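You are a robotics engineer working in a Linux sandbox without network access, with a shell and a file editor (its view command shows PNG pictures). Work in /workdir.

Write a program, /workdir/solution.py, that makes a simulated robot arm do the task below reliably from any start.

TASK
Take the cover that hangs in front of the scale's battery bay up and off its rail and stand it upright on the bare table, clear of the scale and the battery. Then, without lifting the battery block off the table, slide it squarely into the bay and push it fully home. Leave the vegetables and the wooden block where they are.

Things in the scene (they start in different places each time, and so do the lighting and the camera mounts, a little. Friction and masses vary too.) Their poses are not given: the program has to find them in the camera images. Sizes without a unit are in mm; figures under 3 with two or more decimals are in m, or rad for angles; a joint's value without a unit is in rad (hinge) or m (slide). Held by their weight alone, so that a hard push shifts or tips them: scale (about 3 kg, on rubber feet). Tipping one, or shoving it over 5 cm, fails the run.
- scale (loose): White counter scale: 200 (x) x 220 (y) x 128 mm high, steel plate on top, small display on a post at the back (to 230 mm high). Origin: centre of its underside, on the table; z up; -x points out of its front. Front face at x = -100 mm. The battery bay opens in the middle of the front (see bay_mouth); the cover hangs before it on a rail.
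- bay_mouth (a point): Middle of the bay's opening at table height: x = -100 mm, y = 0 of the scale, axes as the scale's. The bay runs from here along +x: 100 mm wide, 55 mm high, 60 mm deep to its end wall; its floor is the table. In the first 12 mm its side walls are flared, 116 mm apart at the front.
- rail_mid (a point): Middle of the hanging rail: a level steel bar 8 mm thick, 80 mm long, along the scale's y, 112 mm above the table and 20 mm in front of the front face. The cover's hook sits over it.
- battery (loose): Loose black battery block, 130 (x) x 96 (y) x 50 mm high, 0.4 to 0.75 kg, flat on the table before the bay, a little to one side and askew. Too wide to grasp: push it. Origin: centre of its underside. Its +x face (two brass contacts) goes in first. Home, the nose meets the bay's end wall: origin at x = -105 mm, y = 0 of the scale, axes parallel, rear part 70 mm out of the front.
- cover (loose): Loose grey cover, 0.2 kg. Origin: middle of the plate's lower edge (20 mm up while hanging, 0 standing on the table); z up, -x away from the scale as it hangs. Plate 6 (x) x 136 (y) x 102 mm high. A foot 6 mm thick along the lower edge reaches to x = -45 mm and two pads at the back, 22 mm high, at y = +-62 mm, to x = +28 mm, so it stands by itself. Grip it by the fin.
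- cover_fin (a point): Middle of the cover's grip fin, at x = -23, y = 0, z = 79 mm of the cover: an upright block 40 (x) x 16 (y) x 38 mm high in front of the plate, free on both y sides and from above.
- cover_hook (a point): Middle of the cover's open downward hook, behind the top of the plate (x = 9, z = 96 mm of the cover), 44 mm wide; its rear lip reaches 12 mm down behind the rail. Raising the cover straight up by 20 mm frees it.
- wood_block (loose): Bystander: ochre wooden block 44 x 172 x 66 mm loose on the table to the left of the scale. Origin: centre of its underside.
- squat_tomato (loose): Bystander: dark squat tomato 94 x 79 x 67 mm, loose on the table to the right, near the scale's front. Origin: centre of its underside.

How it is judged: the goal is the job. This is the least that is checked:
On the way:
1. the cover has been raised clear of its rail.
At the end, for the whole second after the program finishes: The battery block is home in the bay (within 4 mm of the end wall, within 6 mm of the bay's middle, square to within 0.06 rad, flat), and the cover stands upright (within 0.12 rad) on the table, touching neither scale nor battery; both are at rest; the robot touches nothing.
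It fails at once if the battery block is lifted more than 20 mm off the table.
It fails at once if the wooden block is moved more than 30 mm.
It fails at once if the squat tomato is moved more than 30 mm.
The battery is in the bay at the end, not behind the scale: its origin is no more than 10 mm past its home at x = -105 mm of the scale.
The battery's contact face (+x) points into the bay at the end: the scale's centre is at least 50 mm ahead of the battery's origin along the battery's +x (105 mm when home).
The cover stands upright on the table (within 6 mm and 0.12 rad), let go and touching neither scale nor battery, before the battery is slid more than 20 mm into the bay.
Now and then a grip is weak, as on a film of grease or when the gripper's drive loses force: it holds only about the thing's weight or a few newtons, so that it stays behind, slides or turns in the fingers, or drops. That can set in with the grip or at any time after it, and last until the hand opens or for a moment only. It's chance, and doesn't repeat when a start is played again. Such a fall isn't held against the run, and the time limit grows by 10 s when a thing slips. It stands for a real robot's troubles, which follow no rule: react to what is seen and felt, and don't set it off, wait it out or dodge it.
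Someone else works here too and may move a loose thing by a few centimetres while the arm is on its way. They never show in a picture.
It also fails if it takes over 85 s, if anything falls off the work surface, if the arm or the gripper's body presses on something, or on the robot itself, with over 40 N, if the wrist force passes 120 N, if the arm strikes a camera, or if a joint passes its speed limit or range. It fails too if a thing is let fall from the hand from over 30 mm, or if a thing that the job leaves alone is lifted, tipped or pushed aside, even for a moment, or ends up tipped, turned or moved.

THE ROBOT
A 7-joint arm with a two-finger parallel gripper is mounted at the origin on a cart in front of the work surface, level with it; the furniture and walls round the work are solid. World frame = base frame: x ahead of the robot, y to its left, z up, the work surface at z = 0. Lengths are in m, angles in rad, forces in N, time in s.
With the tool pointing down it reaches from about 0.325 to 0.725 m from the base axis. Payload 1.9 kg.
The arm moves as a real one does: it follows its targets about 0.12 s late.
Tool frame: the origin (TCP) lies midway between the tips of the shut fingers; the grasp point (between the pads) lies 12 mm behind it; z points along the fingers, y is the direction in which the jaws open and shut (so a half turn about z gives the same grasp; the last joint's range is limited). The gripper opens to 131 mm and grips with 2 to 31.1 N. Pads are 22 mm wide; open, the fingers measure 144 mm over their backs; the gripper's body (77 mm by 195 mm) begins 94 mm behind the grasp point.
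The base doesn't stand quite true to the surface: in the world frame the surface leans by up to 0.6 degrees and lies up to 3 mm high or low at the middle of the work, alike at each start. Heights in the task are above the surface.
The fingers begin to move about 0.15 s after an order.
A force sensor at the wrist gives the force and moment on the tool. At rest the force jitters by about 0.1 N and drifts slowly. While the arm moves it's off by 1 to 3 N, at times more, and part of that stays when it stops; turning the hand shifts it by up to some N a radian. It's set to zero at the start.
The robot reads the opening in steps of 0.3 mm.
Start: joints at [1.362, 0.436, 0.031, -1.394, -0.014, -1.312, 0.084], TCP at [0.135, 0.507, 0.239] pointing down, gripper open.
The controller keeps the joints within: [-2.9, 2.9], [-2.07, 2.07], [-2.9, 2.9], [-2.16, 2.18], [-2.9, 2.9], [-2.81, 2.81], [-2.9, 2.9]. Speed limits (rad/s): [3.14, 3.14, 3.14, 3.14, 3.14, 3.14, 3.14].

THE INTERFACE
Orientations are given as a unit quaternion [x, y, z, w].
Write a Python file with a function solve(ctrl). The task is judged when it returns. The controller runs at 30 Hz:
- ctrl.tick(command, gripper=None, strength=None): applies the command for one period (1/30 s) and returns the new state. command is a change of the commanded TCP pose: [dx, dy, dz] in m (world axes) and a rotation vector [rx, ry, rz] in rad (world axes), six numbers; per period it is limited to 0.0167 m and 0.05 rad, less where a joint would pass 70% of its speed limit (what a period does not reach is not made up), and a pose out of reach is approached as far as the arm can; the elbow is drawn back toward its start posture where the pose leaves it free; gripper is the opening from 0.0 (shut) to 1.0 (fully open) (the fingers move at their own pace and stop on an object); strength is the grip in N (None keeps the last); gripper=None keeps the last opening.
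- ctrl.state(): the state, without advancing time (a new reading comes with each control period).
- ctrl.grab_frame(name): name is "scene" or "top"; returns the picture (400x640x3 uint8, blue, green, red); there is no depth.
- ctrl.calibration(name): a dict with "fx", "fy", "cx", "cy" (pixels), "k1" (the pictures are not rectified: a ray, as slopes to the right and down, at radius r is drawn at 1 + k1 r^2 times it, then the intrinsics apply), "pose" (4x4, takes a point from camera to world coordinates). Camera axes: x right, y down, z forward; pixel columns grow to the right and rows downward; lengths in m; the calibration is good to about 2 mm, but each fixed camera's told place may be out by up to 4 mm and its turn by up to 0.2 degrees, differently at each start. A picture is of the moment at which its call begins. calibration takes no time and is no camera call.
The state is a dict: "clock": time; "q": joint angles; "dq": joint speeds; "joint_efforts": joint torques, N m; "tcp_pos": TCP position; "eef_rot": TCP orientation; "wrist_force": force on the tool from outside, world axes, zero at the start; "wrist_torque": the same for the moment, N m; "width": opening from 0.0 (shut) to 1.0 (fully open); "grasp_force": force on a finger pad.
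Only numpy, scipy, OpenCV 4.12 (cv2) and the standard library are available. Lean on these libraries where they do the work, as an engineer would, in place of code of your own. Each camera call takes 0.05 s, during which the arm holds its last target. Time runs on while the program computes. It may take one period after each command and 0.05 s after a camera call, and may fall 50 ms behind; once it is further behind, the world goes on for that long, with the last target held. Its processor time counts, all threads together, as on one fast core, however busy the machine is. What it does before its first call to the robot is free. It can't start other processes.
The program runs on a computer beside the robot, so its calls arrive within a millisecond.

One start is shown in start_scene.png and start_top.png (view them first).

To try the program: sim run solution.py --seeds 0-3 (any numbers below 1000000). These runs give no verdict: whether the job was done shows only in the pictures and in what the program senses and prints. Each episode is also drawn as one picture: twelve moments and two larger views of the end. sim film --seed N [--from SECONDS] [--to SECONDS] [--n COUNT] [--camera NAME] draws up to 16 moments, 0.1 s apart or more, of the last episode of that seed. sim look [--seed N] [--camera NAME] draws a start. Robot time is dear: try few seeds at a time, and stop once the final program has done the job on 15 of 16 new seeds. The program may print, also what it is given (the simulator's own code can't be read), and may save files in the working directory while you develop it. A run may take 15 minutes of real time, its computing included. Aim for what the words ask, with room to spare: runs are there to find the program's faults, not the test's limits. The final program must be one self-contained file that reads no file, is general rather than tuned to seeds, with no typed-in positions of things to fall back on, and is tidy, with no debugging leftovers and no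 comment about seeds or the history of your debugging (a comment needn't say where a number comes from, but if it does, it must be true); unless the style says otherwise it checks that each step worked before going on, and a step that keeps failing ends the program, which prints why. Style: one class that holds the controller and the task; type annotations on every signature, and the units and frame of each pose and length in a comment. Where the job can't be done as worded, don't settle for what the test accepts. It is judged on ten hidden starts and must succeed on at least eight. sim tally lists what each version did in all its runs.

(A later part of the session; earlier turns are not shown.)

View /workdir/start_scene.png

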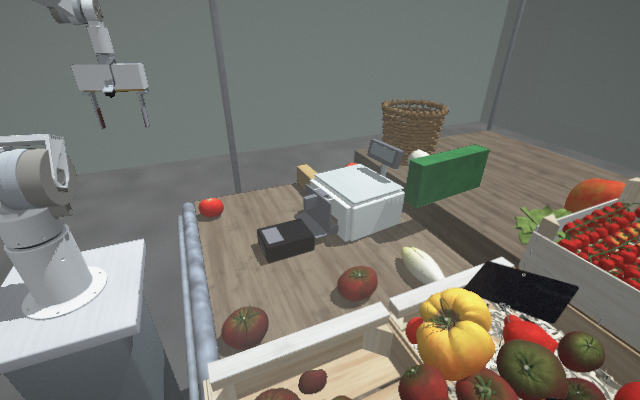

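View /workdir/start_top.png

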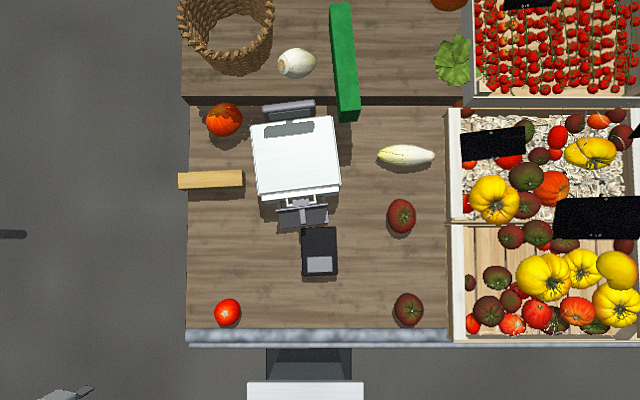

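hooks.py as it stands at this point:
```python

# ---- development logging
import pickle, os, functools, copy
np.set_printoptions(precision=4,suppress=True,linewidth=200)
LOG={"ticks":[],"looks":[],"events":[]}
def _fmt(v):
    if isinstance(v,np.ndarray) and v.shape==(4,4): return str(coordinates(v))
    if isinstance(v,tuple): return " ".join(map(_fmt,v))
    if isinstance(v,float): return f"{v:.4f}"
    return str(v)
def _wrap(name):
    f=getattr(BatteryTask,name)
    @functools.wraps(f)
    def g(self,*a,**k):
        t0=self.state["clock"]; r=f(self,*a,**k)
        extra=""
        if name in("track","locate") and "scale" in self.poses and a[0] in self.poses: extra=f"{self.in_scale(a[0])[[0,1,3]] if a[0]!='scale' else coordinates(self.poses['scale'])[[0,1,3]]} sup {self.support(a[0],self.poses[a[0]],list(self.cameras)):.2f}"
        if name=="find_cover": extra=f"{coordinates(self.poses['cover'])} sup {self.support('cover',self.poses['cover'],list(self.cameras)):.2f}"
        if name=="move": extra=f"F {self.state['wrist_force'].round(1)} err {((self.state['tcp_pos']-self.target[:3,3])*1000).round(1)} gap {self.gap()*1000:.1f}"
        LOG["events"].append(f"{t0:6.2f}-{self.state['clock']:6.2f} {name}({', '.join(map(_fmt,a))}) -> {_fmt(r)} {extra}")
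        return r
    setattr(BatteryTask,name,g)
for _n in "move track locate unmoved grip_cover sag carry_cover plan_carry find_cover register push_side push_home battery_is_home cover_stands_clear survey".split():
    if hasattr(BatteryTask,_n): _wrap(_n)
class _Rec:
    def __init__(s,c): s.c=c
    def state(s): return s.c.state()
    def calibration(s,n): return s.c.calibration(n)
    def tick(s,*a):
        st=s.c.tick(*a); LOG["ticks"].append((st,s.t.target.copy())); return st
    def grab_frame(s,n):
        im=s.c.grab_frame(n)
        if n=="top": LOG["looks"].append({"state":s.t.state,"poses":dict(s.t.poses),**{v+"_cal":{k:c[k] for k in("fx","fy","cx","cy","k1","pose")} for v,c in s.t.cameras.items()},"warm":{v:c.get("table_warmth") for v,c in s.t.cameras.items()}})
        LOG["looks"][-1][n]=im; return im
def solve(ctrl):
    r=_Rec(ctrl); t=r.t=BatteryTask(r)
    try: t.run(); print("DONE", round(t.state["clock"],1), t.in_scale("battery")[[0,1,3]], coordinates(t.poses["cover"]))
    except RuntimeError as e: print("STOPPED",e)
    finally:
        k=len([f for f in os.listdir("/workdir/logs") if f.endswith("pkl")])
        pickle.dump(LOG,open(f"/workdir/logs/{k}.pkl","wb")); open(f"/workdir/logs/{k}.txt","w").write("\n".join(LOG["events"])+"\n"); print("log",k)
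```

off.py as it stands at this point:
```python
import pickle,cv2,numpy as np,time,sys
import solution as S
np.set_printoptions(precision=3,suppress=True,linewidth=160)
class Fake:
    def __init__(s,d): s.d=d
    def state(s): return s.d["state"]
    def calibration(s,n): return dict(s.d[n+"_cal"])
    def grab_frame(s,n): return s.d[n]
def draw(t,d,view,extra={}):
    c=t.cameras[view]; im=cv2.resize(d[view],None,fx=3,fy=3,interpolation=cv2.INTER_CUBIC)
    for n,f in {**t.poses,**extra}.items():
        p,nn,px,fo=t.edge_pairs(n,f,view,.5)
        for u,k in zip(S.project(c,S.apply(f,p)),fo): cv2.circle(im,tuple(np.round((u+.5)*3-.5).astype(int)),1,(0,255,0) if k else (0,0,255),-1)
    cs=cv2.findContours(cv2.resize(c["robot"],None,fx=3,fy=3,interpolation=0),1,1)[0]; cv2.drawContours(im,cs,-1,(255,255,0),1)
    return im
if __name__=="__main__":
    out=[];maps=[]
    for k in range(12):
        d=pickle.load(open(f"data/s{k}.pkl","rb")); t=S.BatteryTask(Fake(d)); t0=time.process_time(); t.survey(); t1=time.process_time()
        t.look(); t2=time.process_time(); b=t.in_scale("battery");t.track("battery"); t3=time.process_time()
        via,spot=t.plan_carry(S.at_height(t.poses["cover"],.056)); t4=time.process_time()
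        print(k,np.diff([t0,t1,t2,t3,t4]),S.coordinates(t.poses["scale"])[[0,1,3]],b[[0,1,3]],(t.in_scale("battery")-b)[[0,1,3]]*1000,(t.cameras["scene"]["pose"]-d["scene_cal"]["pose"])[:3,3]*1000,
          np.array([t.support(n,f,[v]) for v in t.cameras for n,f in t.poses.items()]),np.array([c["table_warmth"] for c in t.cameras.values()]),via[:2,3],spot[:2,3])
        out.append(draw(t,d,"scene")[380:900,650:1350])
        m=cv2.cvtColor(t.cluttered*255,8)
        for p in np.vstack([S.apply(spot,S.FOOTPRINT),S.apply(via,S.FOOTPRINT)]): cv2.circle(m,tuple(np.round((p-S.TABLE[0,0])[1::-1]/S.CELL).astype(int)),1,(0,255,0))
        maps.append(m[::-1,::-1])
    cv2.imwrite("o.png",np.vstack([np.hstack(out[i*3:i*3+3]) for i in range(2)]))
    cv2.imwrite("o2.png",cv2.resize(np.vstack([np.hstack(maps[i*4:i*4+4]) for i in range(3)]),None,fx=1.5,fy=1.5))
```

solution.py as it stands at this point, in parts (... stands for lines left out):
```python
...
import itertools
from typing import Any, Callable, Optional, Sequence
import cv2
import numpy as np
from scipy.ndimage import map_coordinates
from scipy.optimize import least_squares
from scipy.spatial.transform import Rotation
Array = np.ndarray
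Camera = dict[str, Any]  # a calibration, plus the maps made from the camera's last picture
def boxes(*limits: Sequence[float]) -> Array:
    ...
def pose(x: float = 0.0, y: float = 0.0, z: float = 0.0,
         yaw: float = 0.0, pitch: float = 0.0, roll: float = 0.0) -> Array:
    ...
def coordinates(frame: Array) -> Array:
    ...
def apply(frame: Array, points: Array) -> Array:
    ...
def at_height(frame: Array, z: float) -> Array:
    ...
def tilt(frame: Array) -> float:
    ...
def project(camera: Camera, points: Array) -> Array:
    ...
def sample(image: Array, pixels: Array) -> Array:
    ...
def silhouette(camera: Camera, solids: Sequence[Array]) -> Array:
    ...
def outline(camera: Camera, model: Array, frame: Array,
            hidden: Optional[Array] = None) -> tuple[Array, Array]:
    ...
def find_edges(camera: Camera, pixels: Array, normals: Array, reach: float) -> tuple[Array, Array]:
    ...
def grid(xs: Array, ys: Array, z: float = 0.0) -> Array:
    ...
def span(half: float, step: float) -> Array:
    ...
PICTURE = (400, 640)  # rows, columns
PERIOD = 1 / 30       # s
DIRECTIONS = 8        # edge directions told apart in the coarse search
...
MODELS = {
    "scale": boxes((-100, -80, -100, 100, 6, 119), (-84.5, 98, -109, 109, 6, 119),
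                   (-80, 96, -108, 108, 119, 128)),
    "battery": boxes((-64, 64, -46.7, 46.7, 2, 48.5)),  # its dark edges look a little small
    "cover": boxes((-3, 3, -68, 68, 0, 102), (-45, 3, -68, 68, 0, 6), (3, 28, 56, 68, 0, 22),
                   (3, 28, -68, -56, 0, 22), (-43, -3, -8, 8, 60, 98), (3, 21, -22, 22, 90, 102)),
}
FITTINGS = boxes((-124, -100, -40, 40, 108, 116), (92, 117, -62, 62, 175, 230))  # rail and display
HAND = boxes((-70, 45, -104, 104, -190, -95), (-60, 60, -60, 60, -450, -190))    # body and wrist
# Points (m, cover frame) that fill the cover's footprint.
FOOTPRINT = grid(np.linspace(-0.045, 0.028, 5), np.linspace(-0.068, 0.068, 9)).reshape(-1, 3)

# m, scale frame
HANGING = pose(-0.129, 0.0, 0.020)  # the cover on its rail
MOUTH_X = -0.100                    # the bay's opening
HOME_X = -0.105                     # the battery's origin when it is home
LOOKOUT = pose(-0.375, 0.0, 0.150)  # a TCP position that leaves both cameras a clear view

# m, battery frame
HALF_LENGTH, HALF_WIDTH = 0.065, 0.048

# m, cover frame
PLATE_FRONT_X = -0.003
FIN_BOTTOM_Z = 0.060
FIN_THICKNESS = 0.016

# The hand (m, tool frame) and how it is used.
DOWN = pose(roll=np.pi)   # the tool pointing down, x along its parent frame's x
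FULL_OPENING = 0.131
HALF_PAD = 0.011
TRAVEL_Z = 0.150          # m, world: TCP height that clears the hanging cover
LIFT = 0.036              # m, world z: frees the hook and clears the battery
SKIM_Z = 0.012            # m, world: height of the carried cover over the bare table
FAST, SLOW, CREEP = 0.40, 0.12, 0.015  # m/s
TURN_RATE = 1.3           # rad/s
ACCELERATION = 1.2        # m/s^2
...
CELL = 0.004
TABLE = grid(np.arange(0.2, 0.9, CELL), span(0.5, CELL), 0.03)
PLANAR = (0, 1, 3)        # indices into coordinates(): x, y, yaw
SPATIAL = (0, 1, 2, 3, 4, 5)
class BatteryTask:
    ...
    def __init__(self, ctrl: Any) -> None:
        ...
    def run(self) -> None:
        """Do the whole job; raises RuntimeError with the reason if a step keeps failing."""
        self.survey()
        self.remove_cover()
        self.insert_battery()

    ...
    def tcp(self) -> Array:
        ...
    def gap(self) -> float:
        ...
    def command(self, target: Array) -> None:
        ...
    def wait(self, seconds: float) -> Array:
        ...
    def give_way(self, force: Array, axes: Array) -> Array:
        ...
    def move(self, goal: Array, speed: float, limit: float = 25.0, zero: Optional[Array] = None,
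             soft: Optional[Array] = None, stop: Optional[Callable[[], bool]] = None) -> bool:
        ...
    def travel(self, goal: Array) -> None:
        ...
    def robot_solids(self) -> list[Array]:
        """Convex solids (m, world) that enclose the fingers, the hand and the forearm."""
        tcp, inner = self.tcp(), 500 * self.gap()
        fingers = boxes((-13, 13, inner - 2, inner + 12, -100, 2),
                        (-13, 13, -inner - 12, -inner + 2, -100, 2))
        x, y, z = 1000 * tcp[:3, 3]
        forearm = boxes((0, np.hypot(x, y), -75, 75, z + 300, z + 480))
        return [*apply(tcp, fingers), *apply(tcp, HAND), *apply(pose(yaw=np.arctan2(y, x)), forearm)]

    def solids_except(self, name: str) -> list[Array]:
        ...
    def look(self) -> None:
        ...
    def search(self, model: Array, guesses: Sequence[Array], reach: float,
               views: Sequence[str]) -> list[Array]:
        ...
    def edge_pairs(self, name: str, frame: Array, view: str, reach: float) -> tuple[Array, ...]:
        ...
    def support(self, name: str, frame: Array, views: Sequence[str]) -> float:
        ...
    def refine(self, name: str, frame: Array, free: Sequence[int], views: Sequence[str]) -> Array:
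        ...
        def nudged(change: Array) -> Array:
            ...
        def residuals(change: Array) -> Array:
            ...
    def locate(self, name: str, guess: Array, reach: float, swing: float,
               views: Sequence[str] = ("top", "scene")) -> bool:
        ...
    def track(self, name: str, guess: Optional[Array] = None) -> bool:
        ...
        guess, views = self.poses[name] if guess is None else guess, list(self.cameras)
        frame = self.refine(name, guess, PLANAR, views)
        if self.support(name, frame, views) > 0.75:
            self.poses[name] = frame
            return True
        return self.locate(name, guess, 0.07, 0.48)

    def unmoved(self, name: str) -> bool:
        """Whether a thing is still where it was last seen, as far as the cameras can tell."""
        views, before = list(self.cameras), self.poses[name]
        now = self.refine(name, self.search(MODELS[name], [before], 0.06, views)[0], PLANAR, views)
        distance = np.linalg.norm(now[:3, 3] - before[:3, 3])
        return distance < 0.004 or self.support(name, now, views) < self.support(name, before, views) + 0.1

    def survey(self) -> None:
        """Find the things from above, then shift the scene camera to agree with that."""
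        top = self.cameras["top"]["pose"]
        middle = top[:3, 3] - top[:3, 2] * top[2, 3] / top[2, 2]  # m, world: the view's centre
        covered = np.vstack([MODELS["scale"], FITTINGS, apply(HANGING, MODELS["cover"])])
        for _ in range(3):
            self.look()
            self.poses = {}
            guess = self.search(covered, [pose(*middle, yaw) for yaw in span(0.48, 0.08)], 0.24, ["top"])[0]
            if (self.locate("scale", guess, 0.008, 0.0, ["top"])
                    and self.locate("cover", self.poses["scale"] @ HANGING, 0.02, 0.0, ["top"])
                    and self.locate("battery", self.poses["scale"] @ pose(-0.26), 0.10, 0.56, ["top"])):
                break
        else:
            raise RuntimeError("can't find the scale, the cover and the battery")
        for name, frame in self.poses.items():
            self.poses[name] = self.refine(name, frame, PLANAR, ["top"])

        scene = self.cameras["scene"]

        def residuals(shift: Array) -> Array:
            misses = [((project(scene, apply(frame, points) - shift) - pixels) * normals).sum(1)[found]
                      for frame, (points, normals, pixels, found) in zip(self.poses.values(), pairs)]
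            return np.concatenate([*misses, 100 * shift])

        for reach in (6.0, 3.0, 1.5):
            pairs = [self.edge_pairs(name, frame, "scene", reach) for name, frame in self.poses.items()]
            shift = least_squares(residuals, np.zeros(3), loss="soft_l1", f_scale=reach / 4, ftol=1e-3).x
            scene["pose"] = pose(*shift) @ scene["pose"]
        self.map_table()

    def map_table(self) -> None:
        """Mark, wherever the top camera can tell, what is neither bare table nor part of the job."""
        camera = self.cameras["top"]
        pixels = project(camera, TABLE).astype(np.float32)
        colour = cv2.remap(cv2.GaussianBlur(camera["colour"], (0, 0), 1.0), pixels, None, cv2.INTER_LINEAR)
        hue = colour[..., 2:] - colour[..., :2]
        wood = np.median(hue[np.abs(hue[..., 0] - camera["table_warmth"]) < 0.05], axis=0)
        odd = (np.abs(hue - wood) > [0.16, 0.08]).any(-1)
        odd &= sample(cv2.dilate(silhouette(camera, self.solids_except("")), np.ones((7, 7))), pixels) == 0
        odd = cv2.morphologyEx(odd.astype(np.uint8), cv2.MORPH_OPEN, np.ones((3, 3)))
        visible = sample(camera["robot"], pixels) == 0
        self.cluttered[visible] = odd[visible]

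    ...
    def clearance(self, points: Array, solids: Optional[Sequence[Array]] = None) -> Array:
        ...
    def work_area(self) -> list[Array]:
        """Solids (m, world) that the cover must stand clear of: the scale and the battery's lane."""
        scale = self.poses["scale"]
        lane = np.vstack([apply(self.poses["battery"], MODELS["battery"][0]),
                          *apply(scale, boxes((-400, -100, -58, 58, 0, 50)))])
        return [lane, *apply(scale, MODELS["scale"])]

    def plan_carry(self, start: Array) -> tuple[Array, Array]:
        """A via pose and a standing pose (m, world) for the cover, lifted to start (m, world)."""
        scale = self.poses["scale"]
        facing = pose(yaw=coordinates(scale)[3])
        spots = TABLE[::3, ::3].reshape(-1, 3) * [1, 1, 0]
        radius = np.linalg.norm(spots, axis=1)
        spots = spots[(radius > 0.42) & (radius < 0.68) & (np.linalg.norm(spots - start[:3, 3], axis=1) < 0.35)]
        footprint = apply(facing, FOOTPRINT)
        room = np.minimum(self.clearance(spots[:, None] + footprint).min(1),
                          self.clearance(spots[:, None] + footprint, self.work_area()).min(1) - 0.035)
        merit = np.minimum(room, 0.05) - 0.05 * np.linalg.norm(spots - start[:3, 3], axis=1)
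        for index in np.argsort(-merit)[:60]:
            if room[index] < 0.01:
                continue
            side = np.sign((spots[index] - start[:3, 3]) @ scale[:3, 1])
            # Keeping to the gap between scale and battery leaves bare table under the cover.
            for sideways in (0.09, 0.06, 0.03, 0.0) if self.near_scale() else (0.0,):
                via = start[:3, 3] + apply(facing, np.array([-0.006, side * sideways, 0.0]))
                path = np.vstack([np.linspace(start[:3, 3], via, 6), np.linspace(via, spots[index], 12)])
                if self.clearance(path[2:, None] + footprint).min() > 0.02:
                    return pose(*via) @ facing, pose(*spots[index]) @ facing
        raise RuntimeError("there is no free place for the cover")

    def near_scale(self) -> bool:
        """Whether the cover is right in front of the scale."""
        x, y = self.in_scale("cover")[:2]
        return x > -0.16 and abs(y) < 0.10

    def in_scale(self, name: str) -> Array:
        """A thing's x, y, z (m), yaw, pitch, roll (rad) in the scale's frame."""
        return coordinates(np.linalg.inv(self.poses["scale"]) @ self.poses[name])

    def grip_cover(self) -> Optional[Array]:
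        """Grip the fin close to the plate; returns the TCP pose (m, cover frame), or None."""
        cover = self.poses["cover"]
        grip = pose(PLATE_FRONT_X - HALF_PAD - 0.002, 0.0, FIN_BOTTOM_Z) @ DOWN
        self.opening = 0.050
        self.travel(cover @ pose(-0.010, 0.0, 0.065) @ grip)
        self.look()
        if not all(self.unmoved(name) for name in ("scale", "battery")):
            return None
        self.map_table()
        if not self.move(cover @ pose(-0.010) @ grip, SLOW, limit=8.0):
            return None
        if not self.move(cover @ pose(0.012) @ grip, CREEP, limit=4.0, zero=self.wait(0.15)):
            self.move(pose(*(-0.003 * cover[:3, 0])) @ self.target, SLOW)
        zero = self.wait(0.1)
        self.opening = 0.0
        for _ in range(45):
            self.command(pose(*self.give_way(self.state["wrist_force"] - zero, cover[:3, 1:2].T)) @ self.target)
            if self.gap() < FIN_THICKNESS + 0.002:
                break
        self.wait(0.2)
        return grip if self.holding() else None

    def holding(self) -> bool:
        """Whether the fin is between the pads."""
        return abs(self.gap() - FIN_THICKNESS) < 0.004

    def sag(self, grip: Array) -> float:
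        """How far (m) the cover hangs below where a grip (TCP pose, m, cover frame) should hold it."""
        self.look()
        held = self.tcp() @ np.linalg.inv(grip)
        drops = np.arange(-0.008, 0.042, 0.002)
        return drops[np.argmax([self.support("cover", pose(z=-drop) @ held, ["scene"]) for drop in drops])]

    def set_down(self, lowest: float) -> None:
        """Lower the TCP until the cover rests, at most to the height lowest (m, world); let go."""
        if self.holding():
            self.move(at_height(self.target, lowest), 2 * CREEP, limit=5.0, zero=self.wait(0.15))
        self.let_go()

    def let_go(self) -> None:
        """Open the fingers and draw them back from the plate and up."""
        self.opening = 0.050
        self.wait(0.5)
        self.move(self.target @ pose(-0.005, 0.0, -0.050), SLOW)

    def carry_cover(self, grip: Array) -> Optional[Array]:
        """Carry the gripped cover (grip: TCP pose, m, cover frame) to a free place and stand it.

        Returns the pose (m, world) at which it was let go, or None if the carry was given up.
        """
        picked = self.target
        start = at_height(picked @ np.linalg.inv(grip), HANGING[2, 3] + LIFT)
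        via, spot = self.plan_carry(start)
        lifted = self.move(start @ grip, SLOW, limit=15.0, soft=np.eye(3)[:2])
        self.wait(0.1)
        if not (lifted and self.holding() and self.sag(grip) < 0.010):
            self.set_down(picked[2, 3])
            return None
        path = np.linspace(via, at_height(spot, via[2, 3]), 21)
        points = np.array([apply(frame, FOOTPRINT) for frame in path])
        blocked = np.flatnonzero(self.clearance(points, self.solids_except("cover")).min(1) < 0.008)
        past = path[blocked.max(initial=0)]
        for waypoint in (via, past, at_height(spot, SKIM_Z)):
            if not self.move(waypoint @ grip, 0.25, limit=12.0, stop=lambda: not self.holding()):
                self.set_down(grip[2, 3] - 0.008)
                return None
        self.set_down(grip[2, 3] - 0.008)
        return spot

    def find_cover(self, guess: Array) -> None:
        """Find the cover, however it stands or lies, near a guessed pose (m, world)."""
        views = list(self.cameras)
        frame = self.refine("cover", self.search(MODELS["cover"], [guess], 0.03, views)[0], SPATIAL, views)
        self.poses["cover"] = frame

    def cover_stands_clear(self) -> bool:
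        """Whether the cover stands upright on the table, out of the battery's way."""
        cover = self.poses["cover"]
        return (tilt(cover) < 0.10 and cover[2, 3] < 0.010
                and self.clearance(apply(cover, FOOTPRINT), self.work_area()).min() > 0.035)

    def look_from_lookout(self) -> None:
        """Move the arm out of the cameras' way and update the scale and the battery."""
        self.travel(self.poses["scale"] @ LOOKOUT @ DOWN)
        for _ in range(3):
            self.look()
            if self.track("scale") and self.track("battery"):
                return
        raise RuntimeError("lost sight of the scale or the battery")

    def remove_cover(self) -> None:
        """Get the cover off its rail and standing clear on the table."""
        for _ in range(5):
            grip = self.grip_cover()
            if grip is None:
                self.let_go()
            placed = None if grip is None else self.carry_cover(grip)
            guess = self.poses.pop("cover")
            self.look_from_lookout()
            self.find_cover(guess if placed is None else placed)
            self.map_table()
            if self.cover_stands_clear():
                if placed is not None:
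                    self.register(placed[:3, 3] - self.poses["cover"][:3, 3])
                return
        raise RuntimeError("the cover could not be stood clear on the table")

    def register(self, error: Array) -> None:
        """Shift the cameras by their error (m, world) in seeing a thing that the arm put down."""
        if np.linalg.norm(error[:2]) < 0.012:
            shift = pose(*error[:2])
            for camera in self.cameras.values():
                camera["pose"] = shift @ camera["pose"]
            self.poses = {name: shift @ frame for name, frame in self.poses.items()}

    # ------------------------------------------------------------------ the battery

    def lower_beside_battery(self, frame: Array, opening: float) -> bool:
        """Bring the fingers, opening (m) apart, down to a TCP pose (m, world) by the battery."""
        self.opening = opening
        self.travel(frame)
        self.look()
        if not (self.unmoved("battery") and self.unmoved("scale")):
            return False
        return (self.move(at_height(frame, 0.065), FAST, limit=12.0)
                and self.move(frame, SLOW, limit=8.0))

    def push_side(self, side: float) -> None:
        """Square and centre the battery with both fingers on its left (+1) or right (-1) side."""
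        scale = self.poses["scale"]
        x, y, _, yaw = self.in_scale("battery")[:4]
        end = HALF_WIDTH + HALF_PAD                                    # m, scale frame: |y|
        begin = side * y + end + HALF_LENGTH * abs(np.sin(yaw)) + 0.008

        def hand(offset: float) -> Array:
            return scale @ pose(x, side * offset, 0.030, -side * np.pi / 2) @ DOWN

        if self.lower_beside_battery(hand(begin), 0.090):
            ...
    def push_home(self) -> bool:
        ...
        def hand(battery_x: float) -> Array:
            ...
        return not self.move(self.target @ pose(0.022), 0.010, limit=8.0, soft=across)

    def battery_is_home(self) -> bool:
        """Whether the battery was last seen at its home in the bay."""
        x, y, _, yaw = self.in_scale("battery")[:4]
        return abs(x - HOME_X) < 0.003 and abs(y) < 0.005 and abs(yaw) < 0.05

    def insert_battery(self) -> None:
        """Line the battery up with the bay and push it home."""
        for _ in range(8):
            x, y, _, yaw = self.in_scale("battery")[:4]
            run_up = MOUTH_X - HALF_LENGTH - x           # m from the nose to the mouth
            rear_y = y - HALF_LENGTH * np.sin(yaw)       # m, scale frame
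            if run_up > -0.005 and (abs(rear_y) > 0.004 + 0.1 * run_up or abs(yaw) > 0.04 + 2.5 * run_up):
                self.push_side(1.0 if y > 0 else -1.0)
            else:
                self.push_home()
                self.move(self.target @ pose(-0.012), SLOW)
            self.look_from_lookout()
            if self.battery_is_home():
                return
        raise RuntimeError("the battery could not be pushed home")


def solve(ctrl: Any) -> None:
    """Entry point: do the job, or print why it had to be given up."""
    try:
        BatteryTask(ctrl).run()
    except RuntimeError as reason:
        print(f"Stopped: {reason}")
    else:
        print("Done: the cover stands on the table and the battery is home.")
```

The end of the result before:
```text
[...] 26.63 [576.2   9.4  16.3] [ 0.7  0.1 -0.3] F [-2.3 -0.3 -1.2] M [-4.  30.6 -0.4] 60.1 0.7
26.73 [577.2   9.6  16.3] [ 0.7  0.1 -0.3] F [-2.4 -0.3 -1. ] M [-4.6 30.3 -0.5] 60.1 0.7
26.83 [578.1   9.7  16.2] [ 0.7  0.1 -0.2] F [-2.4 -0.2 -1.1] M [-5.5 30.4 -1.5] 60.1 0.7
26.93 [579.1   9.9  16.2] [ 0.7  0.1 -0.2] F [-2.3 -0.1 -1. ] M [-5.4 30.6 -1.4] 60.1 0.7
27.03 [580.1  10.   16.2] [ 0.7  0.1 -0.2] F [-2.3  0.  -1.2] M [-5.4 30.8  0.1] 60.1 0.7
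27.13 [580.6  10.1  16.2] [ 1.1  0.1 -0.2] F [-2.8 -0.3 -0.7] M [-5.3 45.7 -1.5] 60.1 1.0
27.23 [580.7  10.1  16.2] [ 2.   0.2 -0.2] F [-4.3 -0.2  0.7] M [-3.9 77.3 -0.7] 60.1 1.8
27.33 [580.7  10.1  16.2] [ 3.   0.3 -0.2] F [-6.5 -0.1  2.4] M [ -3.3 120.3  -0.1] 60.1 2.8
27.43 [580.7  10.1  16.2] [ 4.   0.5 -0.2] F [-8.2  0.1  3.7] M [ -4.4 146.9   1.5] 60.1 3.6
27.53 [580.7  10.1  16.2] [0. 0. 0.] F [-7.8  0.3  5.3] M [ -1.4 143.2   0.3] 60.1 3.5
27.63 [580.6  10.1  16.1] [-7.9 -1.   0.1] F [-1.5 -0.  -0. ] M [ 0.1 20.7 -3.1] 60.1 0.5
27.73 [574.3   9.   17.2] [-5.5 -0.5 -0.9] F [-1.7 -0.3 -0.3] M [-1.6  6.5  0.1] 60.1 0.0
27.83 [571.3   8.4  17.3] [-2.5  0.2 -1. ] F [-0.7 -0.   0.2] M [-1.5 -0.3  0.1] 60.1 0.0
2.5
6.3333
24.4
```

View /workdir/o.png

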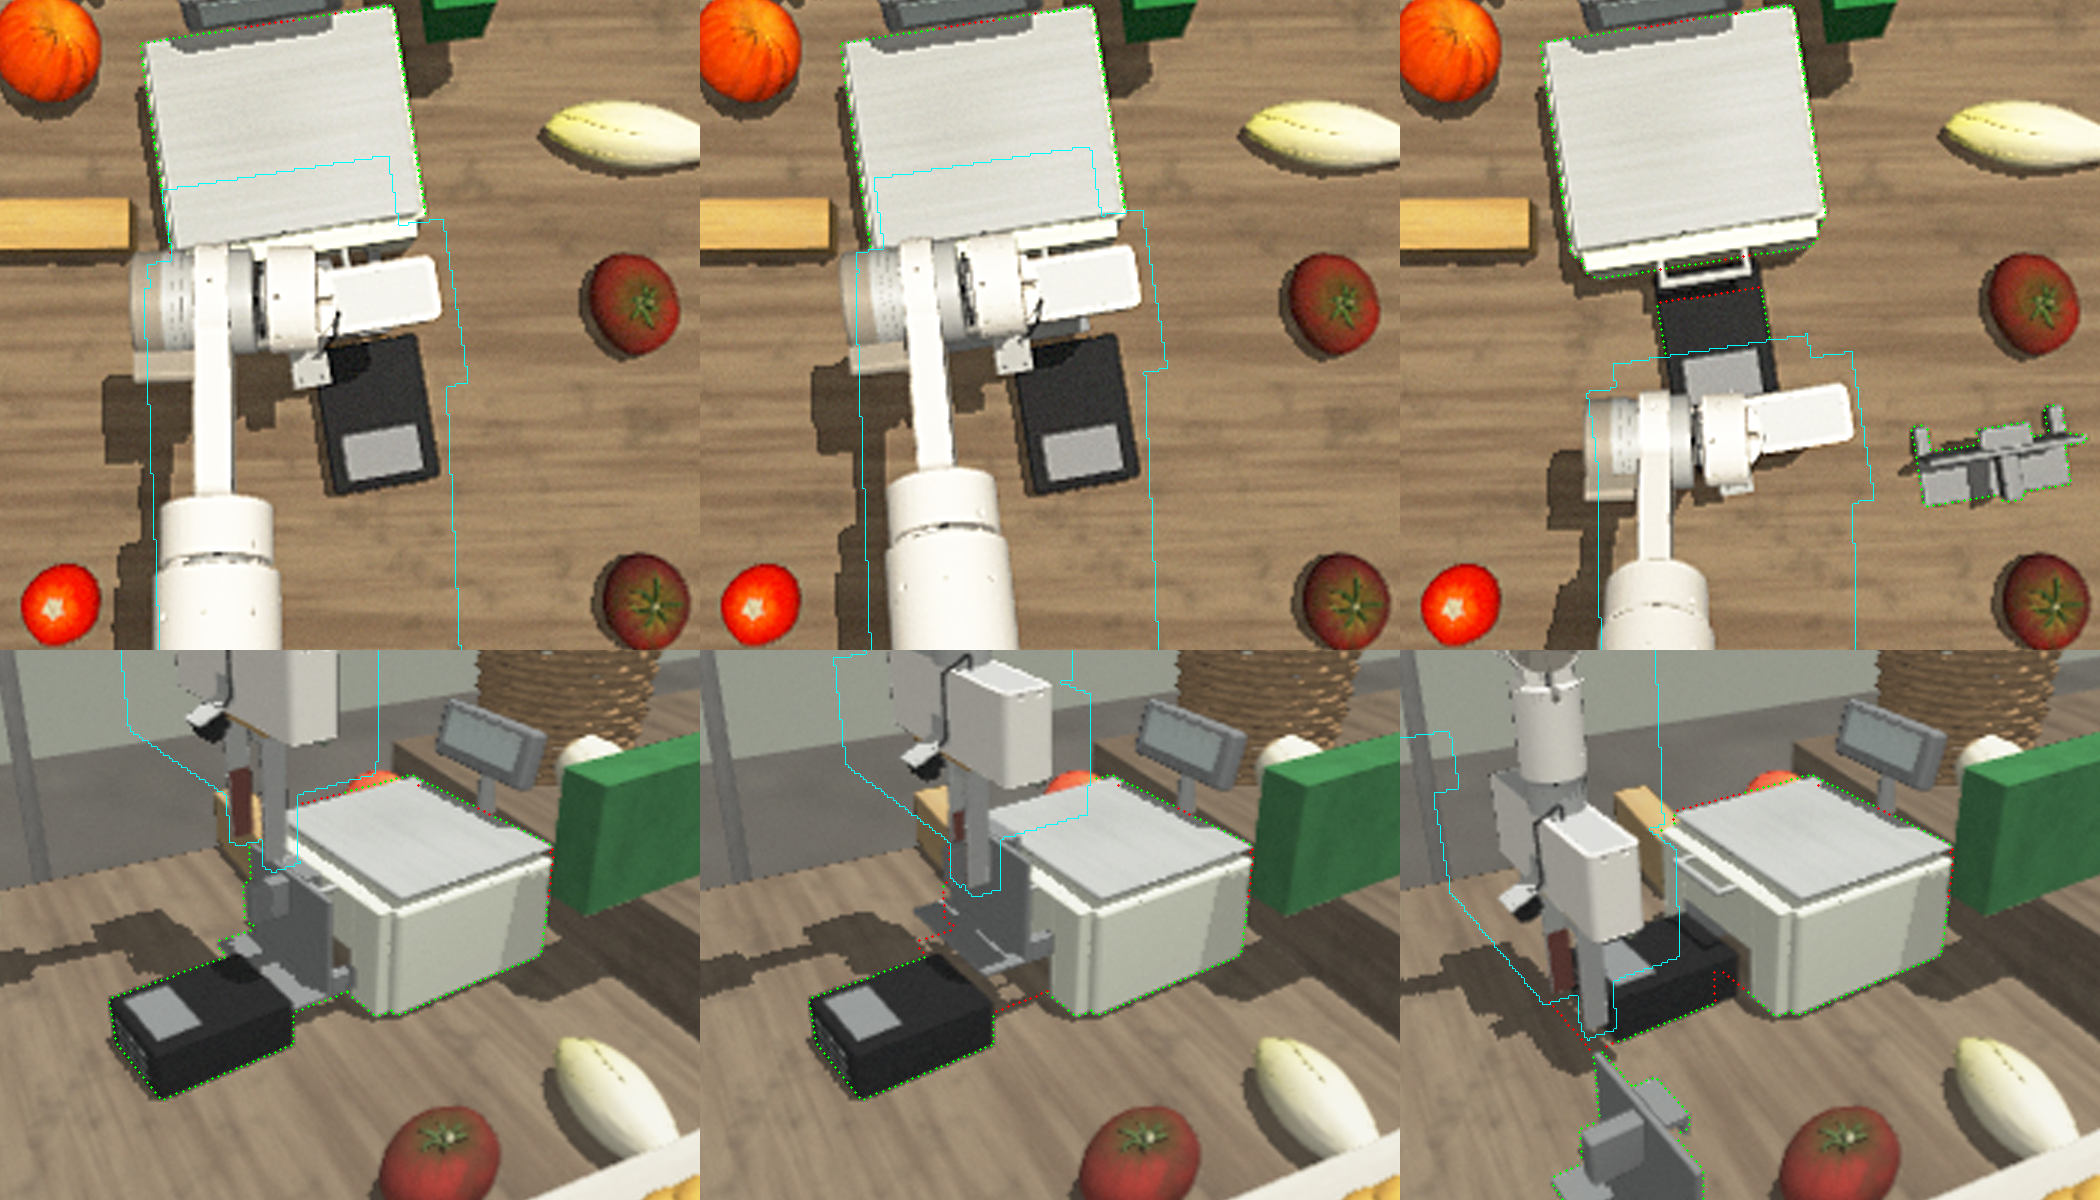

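```bash
cd /workdir; python3 - <<'E'
s=open("solution.py").read()
s=s.replace('''        forearm = boxes((0, np.hypot(x, y), -75, 75, z + 300, z + 480))
''','''        forearm = boxes((0, np.hypot(x, y) + 50, -65, 115, z + 270, z + 430))
''').replace("(-60, 60, -60, 60, -450, -190))","(-50, 50, -50, 50, -400, -190))")
a=s.index("    def unmoved(");b=s.index("    def survey(")
s=s[:a]+'''    def unmoved(self, name: str) -> bool:
        """Whether a thing is still where it was last seen, as far as the cameras can tell."""
        views, before = list(self.cameras), self.poses[name]
        now = self.refine(name, self.search(MODELS[name], [before], 0.06, views)[0], PLANAR, views)
        distance = np.linalg.norm(now[:3, 3] - before[:3, 3])
        return distance < 0.004 or self.support(name, now, views) < self.support(name, before, views) + 0.1

    def find_cover(self, guess: Array) -> None:
        """Find the cover, however it hangs, stands or lies, near a guessed pose (m, world)."""
        views, model = list(self.cameras), MODELS["cover"]
        x, y, _, yaw = coordinates(guess)[:4]

        def best_fit(guesses: Sequence[Array], reach: float, free: Sequence[int]) -> tuple[float, Array]:
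            fits = [self.refine("cover", frame, free, views)
                    for frame in self.search(model, guesses, reach, views)[:8]]
            return max(((self.support("cover", frame, views), frame) for frame in fits), key=lambda f: f[0])

        support, frame = max(best_fit([pose(x, y, 0.0, yaw)], 0.04, PLANAR),
                             best_fit([self.poses["scale"] @ HANGING], 0.012, PLANAR), key=lambda f: f[0])
        if support < 0.85:
            attitudes = [pose(x, y, 0.0, yaw + turn, *lean) for turn in span(0.8, 0.2) for lean in LEANS]
            resting = [pose(z=-apply(f, model)[..., 2].min()) @ f for f in attitudes]
            support, frame = max((support + 0.03, frame), best_fit(resting, 0.12, SPATIAL), key=lambda f: f[0])
        if support < 0.55:
            raise RuntimeError("lost sight of the cover")
        self.poses["cover"] = frame

'''+s[b:]
s=s.replace('''FIN_THICKNESS = 0.016
''','''FIN_THICKNESS = 0.016
# Attitudes (pitch, roll; rad) from which the search for a fallen cover starts.
LEANS = ((0, 0), (0.35, 0), (0.7, 0), (1.1, 0), (1.6, 0), (-0.4, 0), (-1.57, 0),
         (0, 0.4), (0, -0.4), (0, 0.75), (0, -0.75), (0, 1.57), (0, -1.57))
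''')
a=s.index("    def plan_carry(");b=s.index("    def register(")
s=s[:a]+'''    def in_scale(self, name: str) -> Array:
        """A thing's x, y, z (m), yaw, pitch, roll (rad) in the scale's frame."""
        return coordinates(np.linalg.inv(self.poses["scale"]) @ self.poses[name])

    def cover_hangs(self) -> bool:
        """Whether the cover was last seen on its rail."""
        offset = self.in_scale("cover") - coordinates(HANGING)
        return bool(np.all(np.abs(offset) < [0.008, 0.025, 0.008, 0.12, 0.12, 0.12]))

    def cover_stands_clear(self) -> bool:
        """Whether the cover stands upright on the table, out of the battery's way."""
        cover = self.poses["cover"]
        return (tilt(cover) < 0.10 and cover[2, 3] < 0.010
                and self.clearance(apply(cover, FOOTPRINT), self.work_area()).min() > 0.035)

    def plan_carry(self, start: Array) -> list[Array]:
        """Poses (m, world) that take the cover from start (m, world) to stand on a free place.

        The route keeps to the gap between scale and battery as far as the clutter allows and
        comes down as soon as it can, so that a cover that slips has bare table beneath it.
        """
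        facing = pose(yaw=coordinates(self.poses["scale"])[3])
        footprint, origin = apply(facing, FOOTPRINT), start[:3, 3]
        spots = TABLE[::2, ::2].reshape(-1, 3) * [1, 1, 0]
        radius = np.linalg.norm(spots, axis=1)
        spots = spots[(radius > 0.42) & (radius < 0.68)]
        room = np.minimum(self.clearance(spots[:, None] + footprint).min(1),
                          self.clearance(spots[:, None] + footprint, self.work_area()).min(1) - 0.035)
        merit = np.minimum(room, 0.045) - 0.05 * np.linalg.norm(spots - origin, axis=1)
        routes = []
        for side, sideways in itertools.product((1, -1), (0.0, 0.03, 0.06, 0.09, 0.12)):
            index = np.argmax(merit - (side * (spots - self.poses["scale"][:3, 3]) @ facing[:3, 1] < 0))
            via = origin + apply(facing, np.array([-0.003, side * sideways, 0.0]))
            path = np.linspace(via, [*spots[index, :2], via[2]], 25)
            margin = self.clearance(np.vstack([np.linspace(origin, via, 5)[2:], path])[:, None] + footprint).min()
            near = self.clearance(path[:, None] + footprint, self.solids_except("cover")).min(1) < 0.008
            past = path[np.flatnonzero(near).max(initial=0)]
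            cost = (0.3 * np.linalg.norm(past - via) + 0.1 * sideways
                    - merit[index] - 4 * min(margin, 0.025))
            if room[index] > 0.008 and margin > 0.008:
                routes.append((cost, (via, past, spots[index] + [0, 0, SKIM_Z])))
        if not routes:
            raise RuntimeError("there is no way to a free place for the cover")
        return [pose(*point) @ facing for point in min(routes, key=lambda route: route[0])[1]]

    def grip_cover(self) -> Optional[Array]:
        """Grip the fin close to the plate; returns the TCP pose (m, cover frame), or None."""
        cover, hangs = self.poses["cover"], self.cover_hangs()
        # A cover that has fallen backwards is gripped at a slant, half of it undone by standing it up.
        slant = max(0.0, np.arctan2(-cover[2, 0], cover[2, 2])) / 2
        x = PLATE_FRONT_X - HALF_PAD * np.cos(slant) - (0.002 if hangs else 0.006)
        grip = pose(x, 0.0, FIN_BOTTOM_Z + 0.008 * np.sin(slant), 0.0, -slant) @ DOWN
        if tilt(cover @ grip @ DOWN) > 0.95:
            raise RuntimeError("the cover has fallen so that its fin can't be reached")
        astride = cover @ pose(-0.010 if hangs else 0.0) @ grip
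        self.opening = 0.050
        self.travel(astride @ pose(z=-0.065))
        self.look()
        if not (self.unmoved("scale") and self.move(astride @ pose(z=-0.065), SLOW, limit=8.0)
                and self.move(astride, SLOW, limit=8.0)):
            return None
        if hangs:  # feel for the plate, which is backed by the rail
            if self.move(cover @ pose(0.014) @ grip, CREEP, limit=4.0, zero=self.wait(0.15)):
                return None
            self.move(pose(*(-0.003 * cover[:3, 0])) @ self.target, SLOW)
        zero = self.wait(0.1)
        self.opening = 0.0
        for _ in range(30):
            self.command(pose(*self.give_way(self.state["wrist_force"] - zero, cover[:3, 1:2].T)) @ self.target)
            if self.holding():
                break
        self.wait(0.2)
        return grip if self.holding() and self.gripping_firmly() else None

    def holding(self) -> bool:
        """Whether the fin is between the pads."""
        return abs(self.gap() - FIN_THICKNESS) < 0.004

    def gripping_firmly(self) -> bool:
        """Whether the pads press with a fair share of the force asked for."""
        return self.state["grasp_force"] > 0.3 * self.strength

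    def sag(self, held: Array) -> float:
        """How far (m) the cover is seen below the pose (m, world) at which the hand should hold it."""
        drops = np.arange(-0.008, 0.046, 0.002)
        seen = [self.support("cover", pose(z=-drop) @ held, ["scene"]) for drop in drops]
        return drops[np.argmax(np.convolve(seen, [1, 2, 1], "same"))]

    def lift_cover(self, grip: Array) -> bool:
        """Raise the gripped cover (grip: TCP pose, m, cover frame), upright; put it back if it slips."""
        scale, route = self.poses["scale"], [self.target]
        height = HANGING[2, 3] + LIFT + grip[2, 3]  # m, world: of the TCP
        if self.cover_hangs():
            route.append(at_height(self.target, height))
        else:  # draw it out from under the rail first
            x, y = apply(np.linalg.inv(scale), self.target[:3, 3])[:2]
            back = max(0.0, x - grip[0, 3] + 0.155) if abs(y) < 0.19 else 0.0
            route.append(pose(*(-back * scale[:3, 0] + [0, 0, 0.003])) @ self.target)
            route.append(at_height(route[-1], height))
            route.append(pose(*route[-1][:3, 3], coordinates(scale)[3]) @ pose(*-grip[:3, 3]) @ grip)
        if all(self.move(frame, SLOW, limit=15.0, soft=np.eye(3)[:2]) for frame in route[1:]):
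            self.wait(0.1)
            self.look()
            held = self.tcp() @ np.linalg.inv(grip)
            if self.holding() and self.gripping_firmly() and self.sag(held) < 0.010:
                self.poses["cover"] = held
                return True
        self.lower(route[0][2, 3] if self.cover_hangs() else grip[2, 3] - 0.008)
        return False

    def lower(self, lowest: float) -> None:
        """Lower the TCP until the cover in hand rests, at most to the height lowest (m, world)."""
        if self.holding():
            self.move(at_height(self.target, lowest), 2 * CREEP, limit=5.0, zero=self.wait(0.15))

    def carry_cover(self, grip: Array) -> bool:
        """Stand the lifted cover (grip: TCP pose, m, cover frame) on a free place; True if it got there."""
        self.track("battery")
        self.map_table()
        arrived = all(self.move(frame @ grip, speed, limit=12.0, stop=lambda: not self.holding())
                      for frame, speed in zip(self.plan_carry(self.poses["cover"]), (0.2, 0.2, 0.15)))
        self.lower(grip[2, 3] - 0.008)
        self.poses["cover"] = at_height(self.tcp() @ np.linalg.inv(grip), 0.0)
        return arrived and self.holding()

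    def move_cover(self) -> None:
        """One try at taking the cover from where it is and standing it clear."""
        grip = self.grip_cover()
        placed = grip is not None and self.lift_cover(grip) and self.carry_cover(grip)
        self.opening = 0.050
        self.wait(0.5)
        self.move(self.target @ pose(-0.005, 0.0, -0.050), SLOW)
        expected = self.poses["cover"]
        self.review()
        if placed and self.cover_stands_clear():
            self.register(expected[:3, 3] - self.poses["cover"][:3, 3])

'''+s[b:]
s=s.replace('''        self.remove_cover()
        self.insert_battery()
''','''        cover_tries = battery_tries = 0
        while True:
            if not self.cover_stands_clear():
                if (cover_tries := cover_tries + 1) > 5:
                    raise RuntimeError("the cover could not be stood clear on the table")
                self.move_cover()
            elif not self.battery_is_home():
                if (battery_tries := battery_tries + 1) > 8:
                    raise RuntimeError("the battery could not be pushed home")
                self.move_battery()
            else:
                return
''')
s=s.replace('''    def map_table(''','''    def review(self) -> None:
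        """Move the arm out of the cameras' way and find all three things again."""
        self.travel(self.poses["scale"] @ LOOKOUT @ DOWN)
        cover = self.poses.pop("cover")
        for _ in range(3):
            self.look()
            if self.track("scale") and self.track("battery"):
                break
        else:
            raise RuntimeError("lost sight of the scale or the battery")
        self.find_cover(cover)
        self.map_table()

    def map_table(''')
a=s.index("    def insert_battery(");b=s.index("def solve(")
s=s[:a]+'''    def move_battery(self) -> None:
        """One push: from the side if the battery is too far out of line to be steered in, else home."""
        x, y, _, yaw = self.in_scale("battery")[:4]
        run_up = MOUTH_X - HALF_LENGTH - x       # m from the nose to the mouth
        rear_y = y - HALF_LENGTH * np.sin(yaw)   # m, scale frame
        if run_up > -0.005 and (abs(rear_y) > 0.004 + 0.1 * run_up or abs(yaw) > 0.04 + 2.5 * run_up):
            self.push_side(1.0 if y > 0 else -1.0)
        else:
            self.push_home()
            self.move(self.target @ pose(-0.012), SLOW)
        self.review()


'''+s[b:]
open("solution.py","w").write(s)
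h=open("hooks.py").read().replace("grip_cover sag","grip_cover lift_cover sag").replace("isinstance(v,tuple)","isinstance(v,(tuple,list))")
h=h.replace('''        if name=="move":''','''        if name=="sag": extra=str(np.round([self.support("cover",pose(z=-d)@a[0],["scene"]) for d in np.arange(-.008,.046,.002)],1))
        if name=="move":''')
open("hooks.py","w").write(h)
E
sed -i 's/via,spot=t.plan_carry/via,past,spot=t.plan_carry/' off.py; OMP_NUM_THREADS=1 python3 off.py | awk '{print $2,$3,$4,$5,$(NF-5),$(NF-4),$(NF-3),$(NF-2),$(NF-1),$NF}'
cat solution.py hooks.py > dev.py; sim run dev.py --seeds 2-7; grep -hE "sag|find_cover|push_|False|register" logs/[1-6].txt | grep -v "is_home\|stands_clear"
```

```text
[0.272 0.036 0.018 0.058] 0.232] [0.623 0.122] [0.504 0.22 ]
[0.237 0.036 0.017 0.04 ] [0.612 0.14 ] [0.496 0.212]
[0.21 0.034 0.013 0.039] -0.02 ] [ 0.496 -0.22 ]
[0.227 0.034 0.016 0.046] [ 0.613 -0.049] [ 0.488 -0.188]
[0.303 0.037 0.023 0.053] ] [0.612 0.142] [0.496 0.22 ]
[0.284 0.039 0.022 0.052] [ 0.627 -0.084] [ 0.48 -0.172]
[0.297 0.035 0.021 0.053] [ 0.645 -0.091] [ 0.488 -0.188]
[0.297 0.036 0.024 0.052] [ 0.624 -0.073] [ 0.512 -0.156]
[0.292 0.037 0.024 0.057] [0.486 0.314] [0.614 0.145] [0.456 0.212]
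[0.309 0.04 0.022 0.056] [0.41 0.254] [0.609 0.145] [0.496 0.212]
[0.298 0.039 0.022 0.053] 0.624 -0.06 ] [ 0.504 -0.148]
[0.3 0.037 0.021 0.053] 0.251] [0.634 0.017] [ 0.488 -0.204]
seed 2: ran (32.19 s, 0.36 s of it while the program computed)
  peaks (forces smoothed over 0.04 s; joint_speed as a share of its limit): {'wrist_N': 8.9, 'joint_speed': 0.45}
  printed:
    DONE 30.7 [-0.1065  0.     -0.0056] [ 0.4968 -0.2218  0.      0.0985  0.      0.    ]
    log 3
seed 3: ran (24.27 s, 0.27 s of it while the program computed)
  peaks (forces smoothed over 0.04 s; joint_speed as a share of its limit): {'wrist_N': 9.28, 'joint_speed': 0.35}
  printed:
    DONE 22.8 [-0.1069  0.0008 -0.0001] [ 0.489  -0.1898  0.     -0.0873  0.      0.    ]
    log 1
seed 4: ran (24.74 s, 0.38 s of it while the program computed)
  peaks (forces smoothed over 0.04 s; joint_speed as a share of its limit): {'wrist_N': 8.94, 'joint_speed': 0.36}
  printed:
    DONE 23.3 [-0.1062 -0.0006 -0.0076] [0.4898 0.2192 0.     0.0411 0.     0.    ]
    log 2
seed 5: ran (41.43 s, 0.39 s of it while the program computed)
  peaks (forces smoothed over 0.04 s; joint_speed as a share of its limit): {'wrist_N': 9.28, 'joint_speed': 0.42}
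  printed:
    DONE 40.0 [-0.1061  0.0001  0.0029] [ 0.4822 -0.1731  0.     -0.0391  0.      0.    ]
    log 5
seed 6: ran (24.37 s, 0.3 s of it while the program computed)
  peaks (forces smoothed over 0.04 s; joint_speed as a share of its limit): {'wrist_N': 8.84, 'joint_speed': 0.37}
  printed:
    DONE 22.9 [-0.1064 -0.0015 -0.0008] [ 0.4894 -0.1901  0.      0.0105  0.      0.    ]
    log 4
seed 7: ran (30.39 s, 0.26 s of it while the program computed)
  peaks (forces smoothed over 0.04 s; joint_speed as a share of its limit): {'wrist_N': 9.21, 'joint_speed': 0.41}
  printed:
    DONE 29.0 [-0.1059  0.0007 -0.0015] [ 0.514  -0.1578  0.     -0.0743  0.      0.    ]
    log 6
seed 2 drawn, picture: /workdir/pics/film_19_2.png
seed 3 drawn, picture: /workdir/pics/film_19_3.png
seed 4 drawn, picture: /workdir/pics/film_19_4.png
seed 5 drawn, picture: /workdir/pics/film_19_5.png
seed 6 drawn, picture: /workdir/pics/film_19_6.png
seed 7 drawn, picture: /workdir/pics/film_19_7.png
6 run
  3.95-  5.05 move([ 0.6198  0.0104  0.08   -0.0872  0.      3.1416], 0.0150) -> False F [-4.5  0.5  4.2] err [ 0.4 -0.1 -0.1] gap 49.8
  6.55-  6.55 sag([ 0.6211  0.0076  0.0556 -0.0888 -0.0003 -0.0004]) -> 0.0000 [0.5 0.6 0.9 1.  1.  0.9 0.9 0.7 0.3 0.2 0.1 0.1 0.1 0.1 0.1 0.1 0.1 0.1 0.1 0.1 0.  0.  0.  0.  0.  0.  0. ]
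  9.24-  9.81 move([ 0.4721 -0.1866  0.052  -0.0897  0.      3.1416], 0.0300) -> False F [-2.5  0.9  8.9] err [ 0.8 -0.5 -0.1] gap 15.7
 12.71- 12.71 find_cover([ 0.489  -0.1898  0.     -0.0909 -0.0024 -0.0014]) -> None [ 0.49   -0.193   0.     -0.0869  0.      0.    ] sup 0.99
 12.71- 12.71 register([-0.001   0.0032  0.    ]) -> None 
 19.18- 20.54 move([ 0.5818  0.0123  0.016  -0.0906  0.      3.1416], 0.0100) -> False F [-8.   1.2  5.1] err [-0.  0. -0.] gap 60.1
 12.71- 20.54 push_home() -> True 
 22.81- 22.81 find_cover([ 0.489  -0.1898  0.     -0.0869  0.      0.    ]) -> None [ 0.489  -0.1898  0.     -0.0873  0.      0.    ] sup 0.99
  3.98-  5.42 move([0.6189 0.0221 0.08   0.0508 0.     3.1416], 0.0150) -> False F [-4.6  1.2  4.8] err [ 0.4 -0.  -0. ] gap 49.8
  6.92-  6.92 sag([ 0.6248  0.0198  0.0555  0.0491  0.0003 -0.0003]) -> 0.0000 [0.3 0.6 0.8 1.  1.  1.  0.8 0.6 0.5 0.5 0.5 0.3 0.1 0.1 0.1 0.1 0.1 0.1 0.1 0.1 0.  0.  0.  0.  0.  0.  0. ]
  9.67- 10.23 move([0.472  0.2192 0.052  0.0479 0.     3.1416], 0.0300) -> False F [-2.2  1.   9.2] err [ 1.1  0.3 -0.3] gap 15.7
 13.10- 13.10 find_cover([ 0.4897  0.2191  0.      0.0462 -0.0037  0.0001]) -> None [0.4856 0.2214 0.     0.0411 0.     0.    ] sup 0.89
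 13.10- 13.10 register([ 0.0042 -0.0023  0.    ]) -> None 
 19.75- 21.02 move([0.5861 0.0215 0.016  0.0474 0.     3.1416], 0.0100) -> False F [-7.4  1.3  5.9] err [ 0. -0.  0.] gap 60.1
 13.10- 21.02 push_home() -> True 
 23.28- 23.28 find_cover([0.4897 0.2191 0.     0.0411 0.     0.    ]) -> None [0.4898 0.2192 0.     0.0411 0.     0.    ] sup 0.90
  3.88-  4.74 move([0.6426 0.0099 0.08   0.1012 0.     3.1416], 0.0150) -> False F [-4.3 -0.1  4.6] err [ 0.5 -0.   0. ] gap 49.8
  6.21-  6.21 sag([ 0.64    0.0073  0.0557  0.0996  0.0003 -0.0002]) -> -0.0040 [0.6 0.8 0.8 0.8 0.7 0.4 0.3 0.1 0.  0.1 0.1 0.1 0.1 0.1 0.1 0.1 0.2 0.2 0.1 0.1 0.2 0.2 0.2 0.2 0.2 0.2 0.2]
  9.06-  9.62 move([ 0.4801 -0.2216  0.052   0.1019  0.      3.1416], 0.0300) -> False F [-3.3  1.5 11.1] err [ 0.6 -0.5 -0.1] gap 15.7
 12.49- 12.49 find_cover([ 0.4968 -0.2218  0.      0.1009 -0.0016 -0.0017]) -> None [ 0.5008 -0.2207  0.      0.0986  0.      0.    ] sup 1.00
 12.49- 12.49 register([-0.0041 -0.0011  0.    ]) -> None 
 12.49- 17.34 push_side(1.0000) -> None 
 20.01- 20.01 find_cover([ 0.4968 -0.2218  0.      0.0986  0.      0.    ]) -> None [ 0.4968 -0.2217  0.      0.0988  0.      0.    ] sup 1.00
 27.08- 28.45 move([0.6012 0.0059 0.016  0.1008 0.     3.1416], 0.0100) -> False F [-8.4  0.3  4.7] err [0. 0. 0.] gap 60.1
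 20.01- 28.45 push_home() -> True 
 30.72- 30.72 find_cover([ 0.4968 -0.2217  0.      0.0988  0.      0.    ]) -> None [ 0.4968 -0.2218  0.      0.0985  0.      0.    ] sup 1.00
  3.88-  5.02 move([0.645  0.029  0.08   0.0173 0.     3.1416], 0.0150) -> False F [-5.  -0.1  4.8] err [ 0.  -0.  -0.1] gap 49.8
  6.48-  6.48 sag([ 0.6467  0.0266  0.0558  0.0161 -0.0008 -0.0003]) -> -0.0020 [0.6 0.8 1.  1.  1.  1.  1.  0.8 0.4 0.2 0.2 0.1 0.1 0.1 0.2 0.1 0.1 0.1 0.2 0.1 0.1 0.  0.1 0.  0.  0.1 0.1]
  9.39-  9.96 move([ 0.472  -0.1882  0.052   0.0108  0.      3.1416], 0.0300) -> False F [-2.4  0.5 10.3] err [ 1.1 -0.7 -0.2] gap 15.7
 12.82- 12.82 find_cover([ 0.4894 -0.1901  0.      0.0086 -0.0032 -0.0019]) -> None [ 0.4903 -0.1919  0.      0.0109  0.      0.    ] sup 0.99
 12.82- 12.82 register([-0.0009  0.0018  0.    ]) -> None 
 19.32- 20.59 move([0.6074 0.0269 0.016  0.0101 0.     3.1416], 0.0100) -> False F [-7.5  0.3  5.3] err [-0.  0.  0.] gap 60.1
 12.82- 20.59 push_home() -> True 
 22.89- 22.89 find_cover([ 0.4894 -0.1901  0.      0.0109  0.      0.    ]) -> None [ 0.4894 -0.1901  0.      0.0105  0.      0.    ] sup 1.00
  3.89-  5.09 move([ 0.6328  0.0362  0.08   -0.0401  0.      3.1416], 0.0150) -> False F [-4.7  0.6  5. ] err [ 0. -0. -0.] gap 49.8
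  6.56-  6.56 sag([ 0.6356  0.0335  0.0561 -0.0424 -0.001  -0.0003]) -> 0.0360 [0.  0.  0.  0.  0.  0.1 0.1 0.1 0.1 0.1 0.1 0.1 0.1 0.1 0.2 0.2 0.2 0.2 0.3 0.8 0.9 1.  1.  1.  1.  0.4 0.2]
  5.96-  8.12 lift_cover([-0.016   0.      0.06    0.      0.      3.1416]) -> False 
 10.86- 10.86 find_cover([ 0.6348  0.0361  0.02   -0.0401  0.      0.    ]) -> None [ 0.6351  0.0342  0.02   -0.0441  0.      0.    ] sup 1.00
 13.43- 14.56 move([ 0.6331  0.0343  0.08   -0.0441  0.      3.1416], 0.0150) -> False F [-5.3  0.2  5.1] err [ 0. -0. -0.] gap 49.8
 15.43- 16.02 lift_cover([-0.016   0.      0.06    0.      0.      3.1416]) -> False 
 18.49- 18.49 find_cover([ 0.6351  0.0342  0.02   -0.0441  0.      0.    ]) -> None [ 0.6349  0.0345  0.02   -0.0422  0.      0.    ] sup 1.00
 21.15- 22.28 move([ 0.6329  0.0346  0.08   -0.0422  0.      3.1416], 0.0150) -> False F [-4.4  0.4  4.4] err [ 0.  0. -0.] gap 49.8
 23.75- 23.75 sag([ 0.6356  0.034   0.0575 -0.0428 -0.0022  0.0006]) -> 0.0020 [0.1 0.2 0.4 0.9 1.  1.  1.  0.9 0.7 0.4 0.4 0.3 0.2 0.2 0.1 0.1 0.1 0.1 0.1 0.1 0.1 0.1 0.  0.  0.  0.  0. ]
 26.63- 27.13 move([ 0.464  -0.1713  0.052  -0.0424  0.      3.1416], 0.0300) -> False F [-1.4  0.7  9.6] err [ 1.  -0.6 -0.1] gap 15.7
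 30.00- 30.00 find_cover([ 0.4822 -0.1731  0.     -0.0426 -0.0056 -0.0009]) -> None [ 0.4789 -0.1718  0.     -0.0392  0.      0.    ] sup 0.99
 30.00- 30.00 register([ 0.0033 -0.0012  0.    ]) -> None 
 36.62- 37.68 move([ 0.5981  0.0316  0.016  -0.042   0.      3.1416], 0.0100) -> False F [-7.4  0.8  5.7] err [-0.  0. -0.] gap 60.1
 30.00- 37.68 push_home() -> True 
 39.95- 39.95 find_cover([ 0.4822 -0.1731  0.     -0.0392  0.      0.    ]) -> None [ 0.4822 -0.1731  0.     -0.0391  0.      0.    ] sup 1.00
  3.90-  4.97 move([ 0.6338  0.047   0.08   -0.0715  0.      3.1416], 0.0150) -> False F [-5.1  0.2  4.9] err [ 0.  -0.  -0.1] gap 49.8
  6.43-  6.43 sag([ 0.6344  0.0446  0.0556 -0.0728 -0.0002 -0.0002]) -> -0.0040 [0.5 0.9 0.9 0.9 0.9 0.8 0.6 0.4 0.2 0.1 0.1 0.1 0.1 0.1 0.1 0.1 0.1 0.1 0.1 0.1 0.1 0.  0.  0.  0.  0.  0. ]
  9.02-  9.42 move([ 0.496  -0.1548  0.052  -0.0724  0.      3.1416], 0.0300) -> False F [-2.3  0.8  9.6] err [ 1.1 -0.7 -0.3] gap 15.7
 12.32- 12.32 find_cover([ 0.514  -0.1578  0.     -0.0733 -0.0045 -0.0014]) -> None [ 0.5128 -0.1563  0.     -0.0734  0.      0.    ] sup 0.99
 12.32- 12.32 register([ 0.0011 -0.0015  0.    ]) -> None 
 12.32- 16.58 push_side(1.0000) -> None 
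 19.25- 19.25 find_cover([ 0.514  -0.1578  0.     -0.0734  0.      0.    ]) -> None [ 0.514  -0.1578  0.     -0.073   0.      0.    ] sup 0.99
 25.73- 26.73 move([ 0.5981  0.0468  0.016  -0.0744  0.      3.1416], 0.0100) -> False F [-7.8  0.8  5.7] err [0. 0. 0.] gap 60.1
 19.25- 26.73 push_home() -> True 
 28.99- 28.99 find_cover([ 0.514  -0.1578  0.     -0.073   0.      0.    ]) -> None [ 0.514  -0.1578  0.     -0.0743  0.      0.    ] sup 1.00
```

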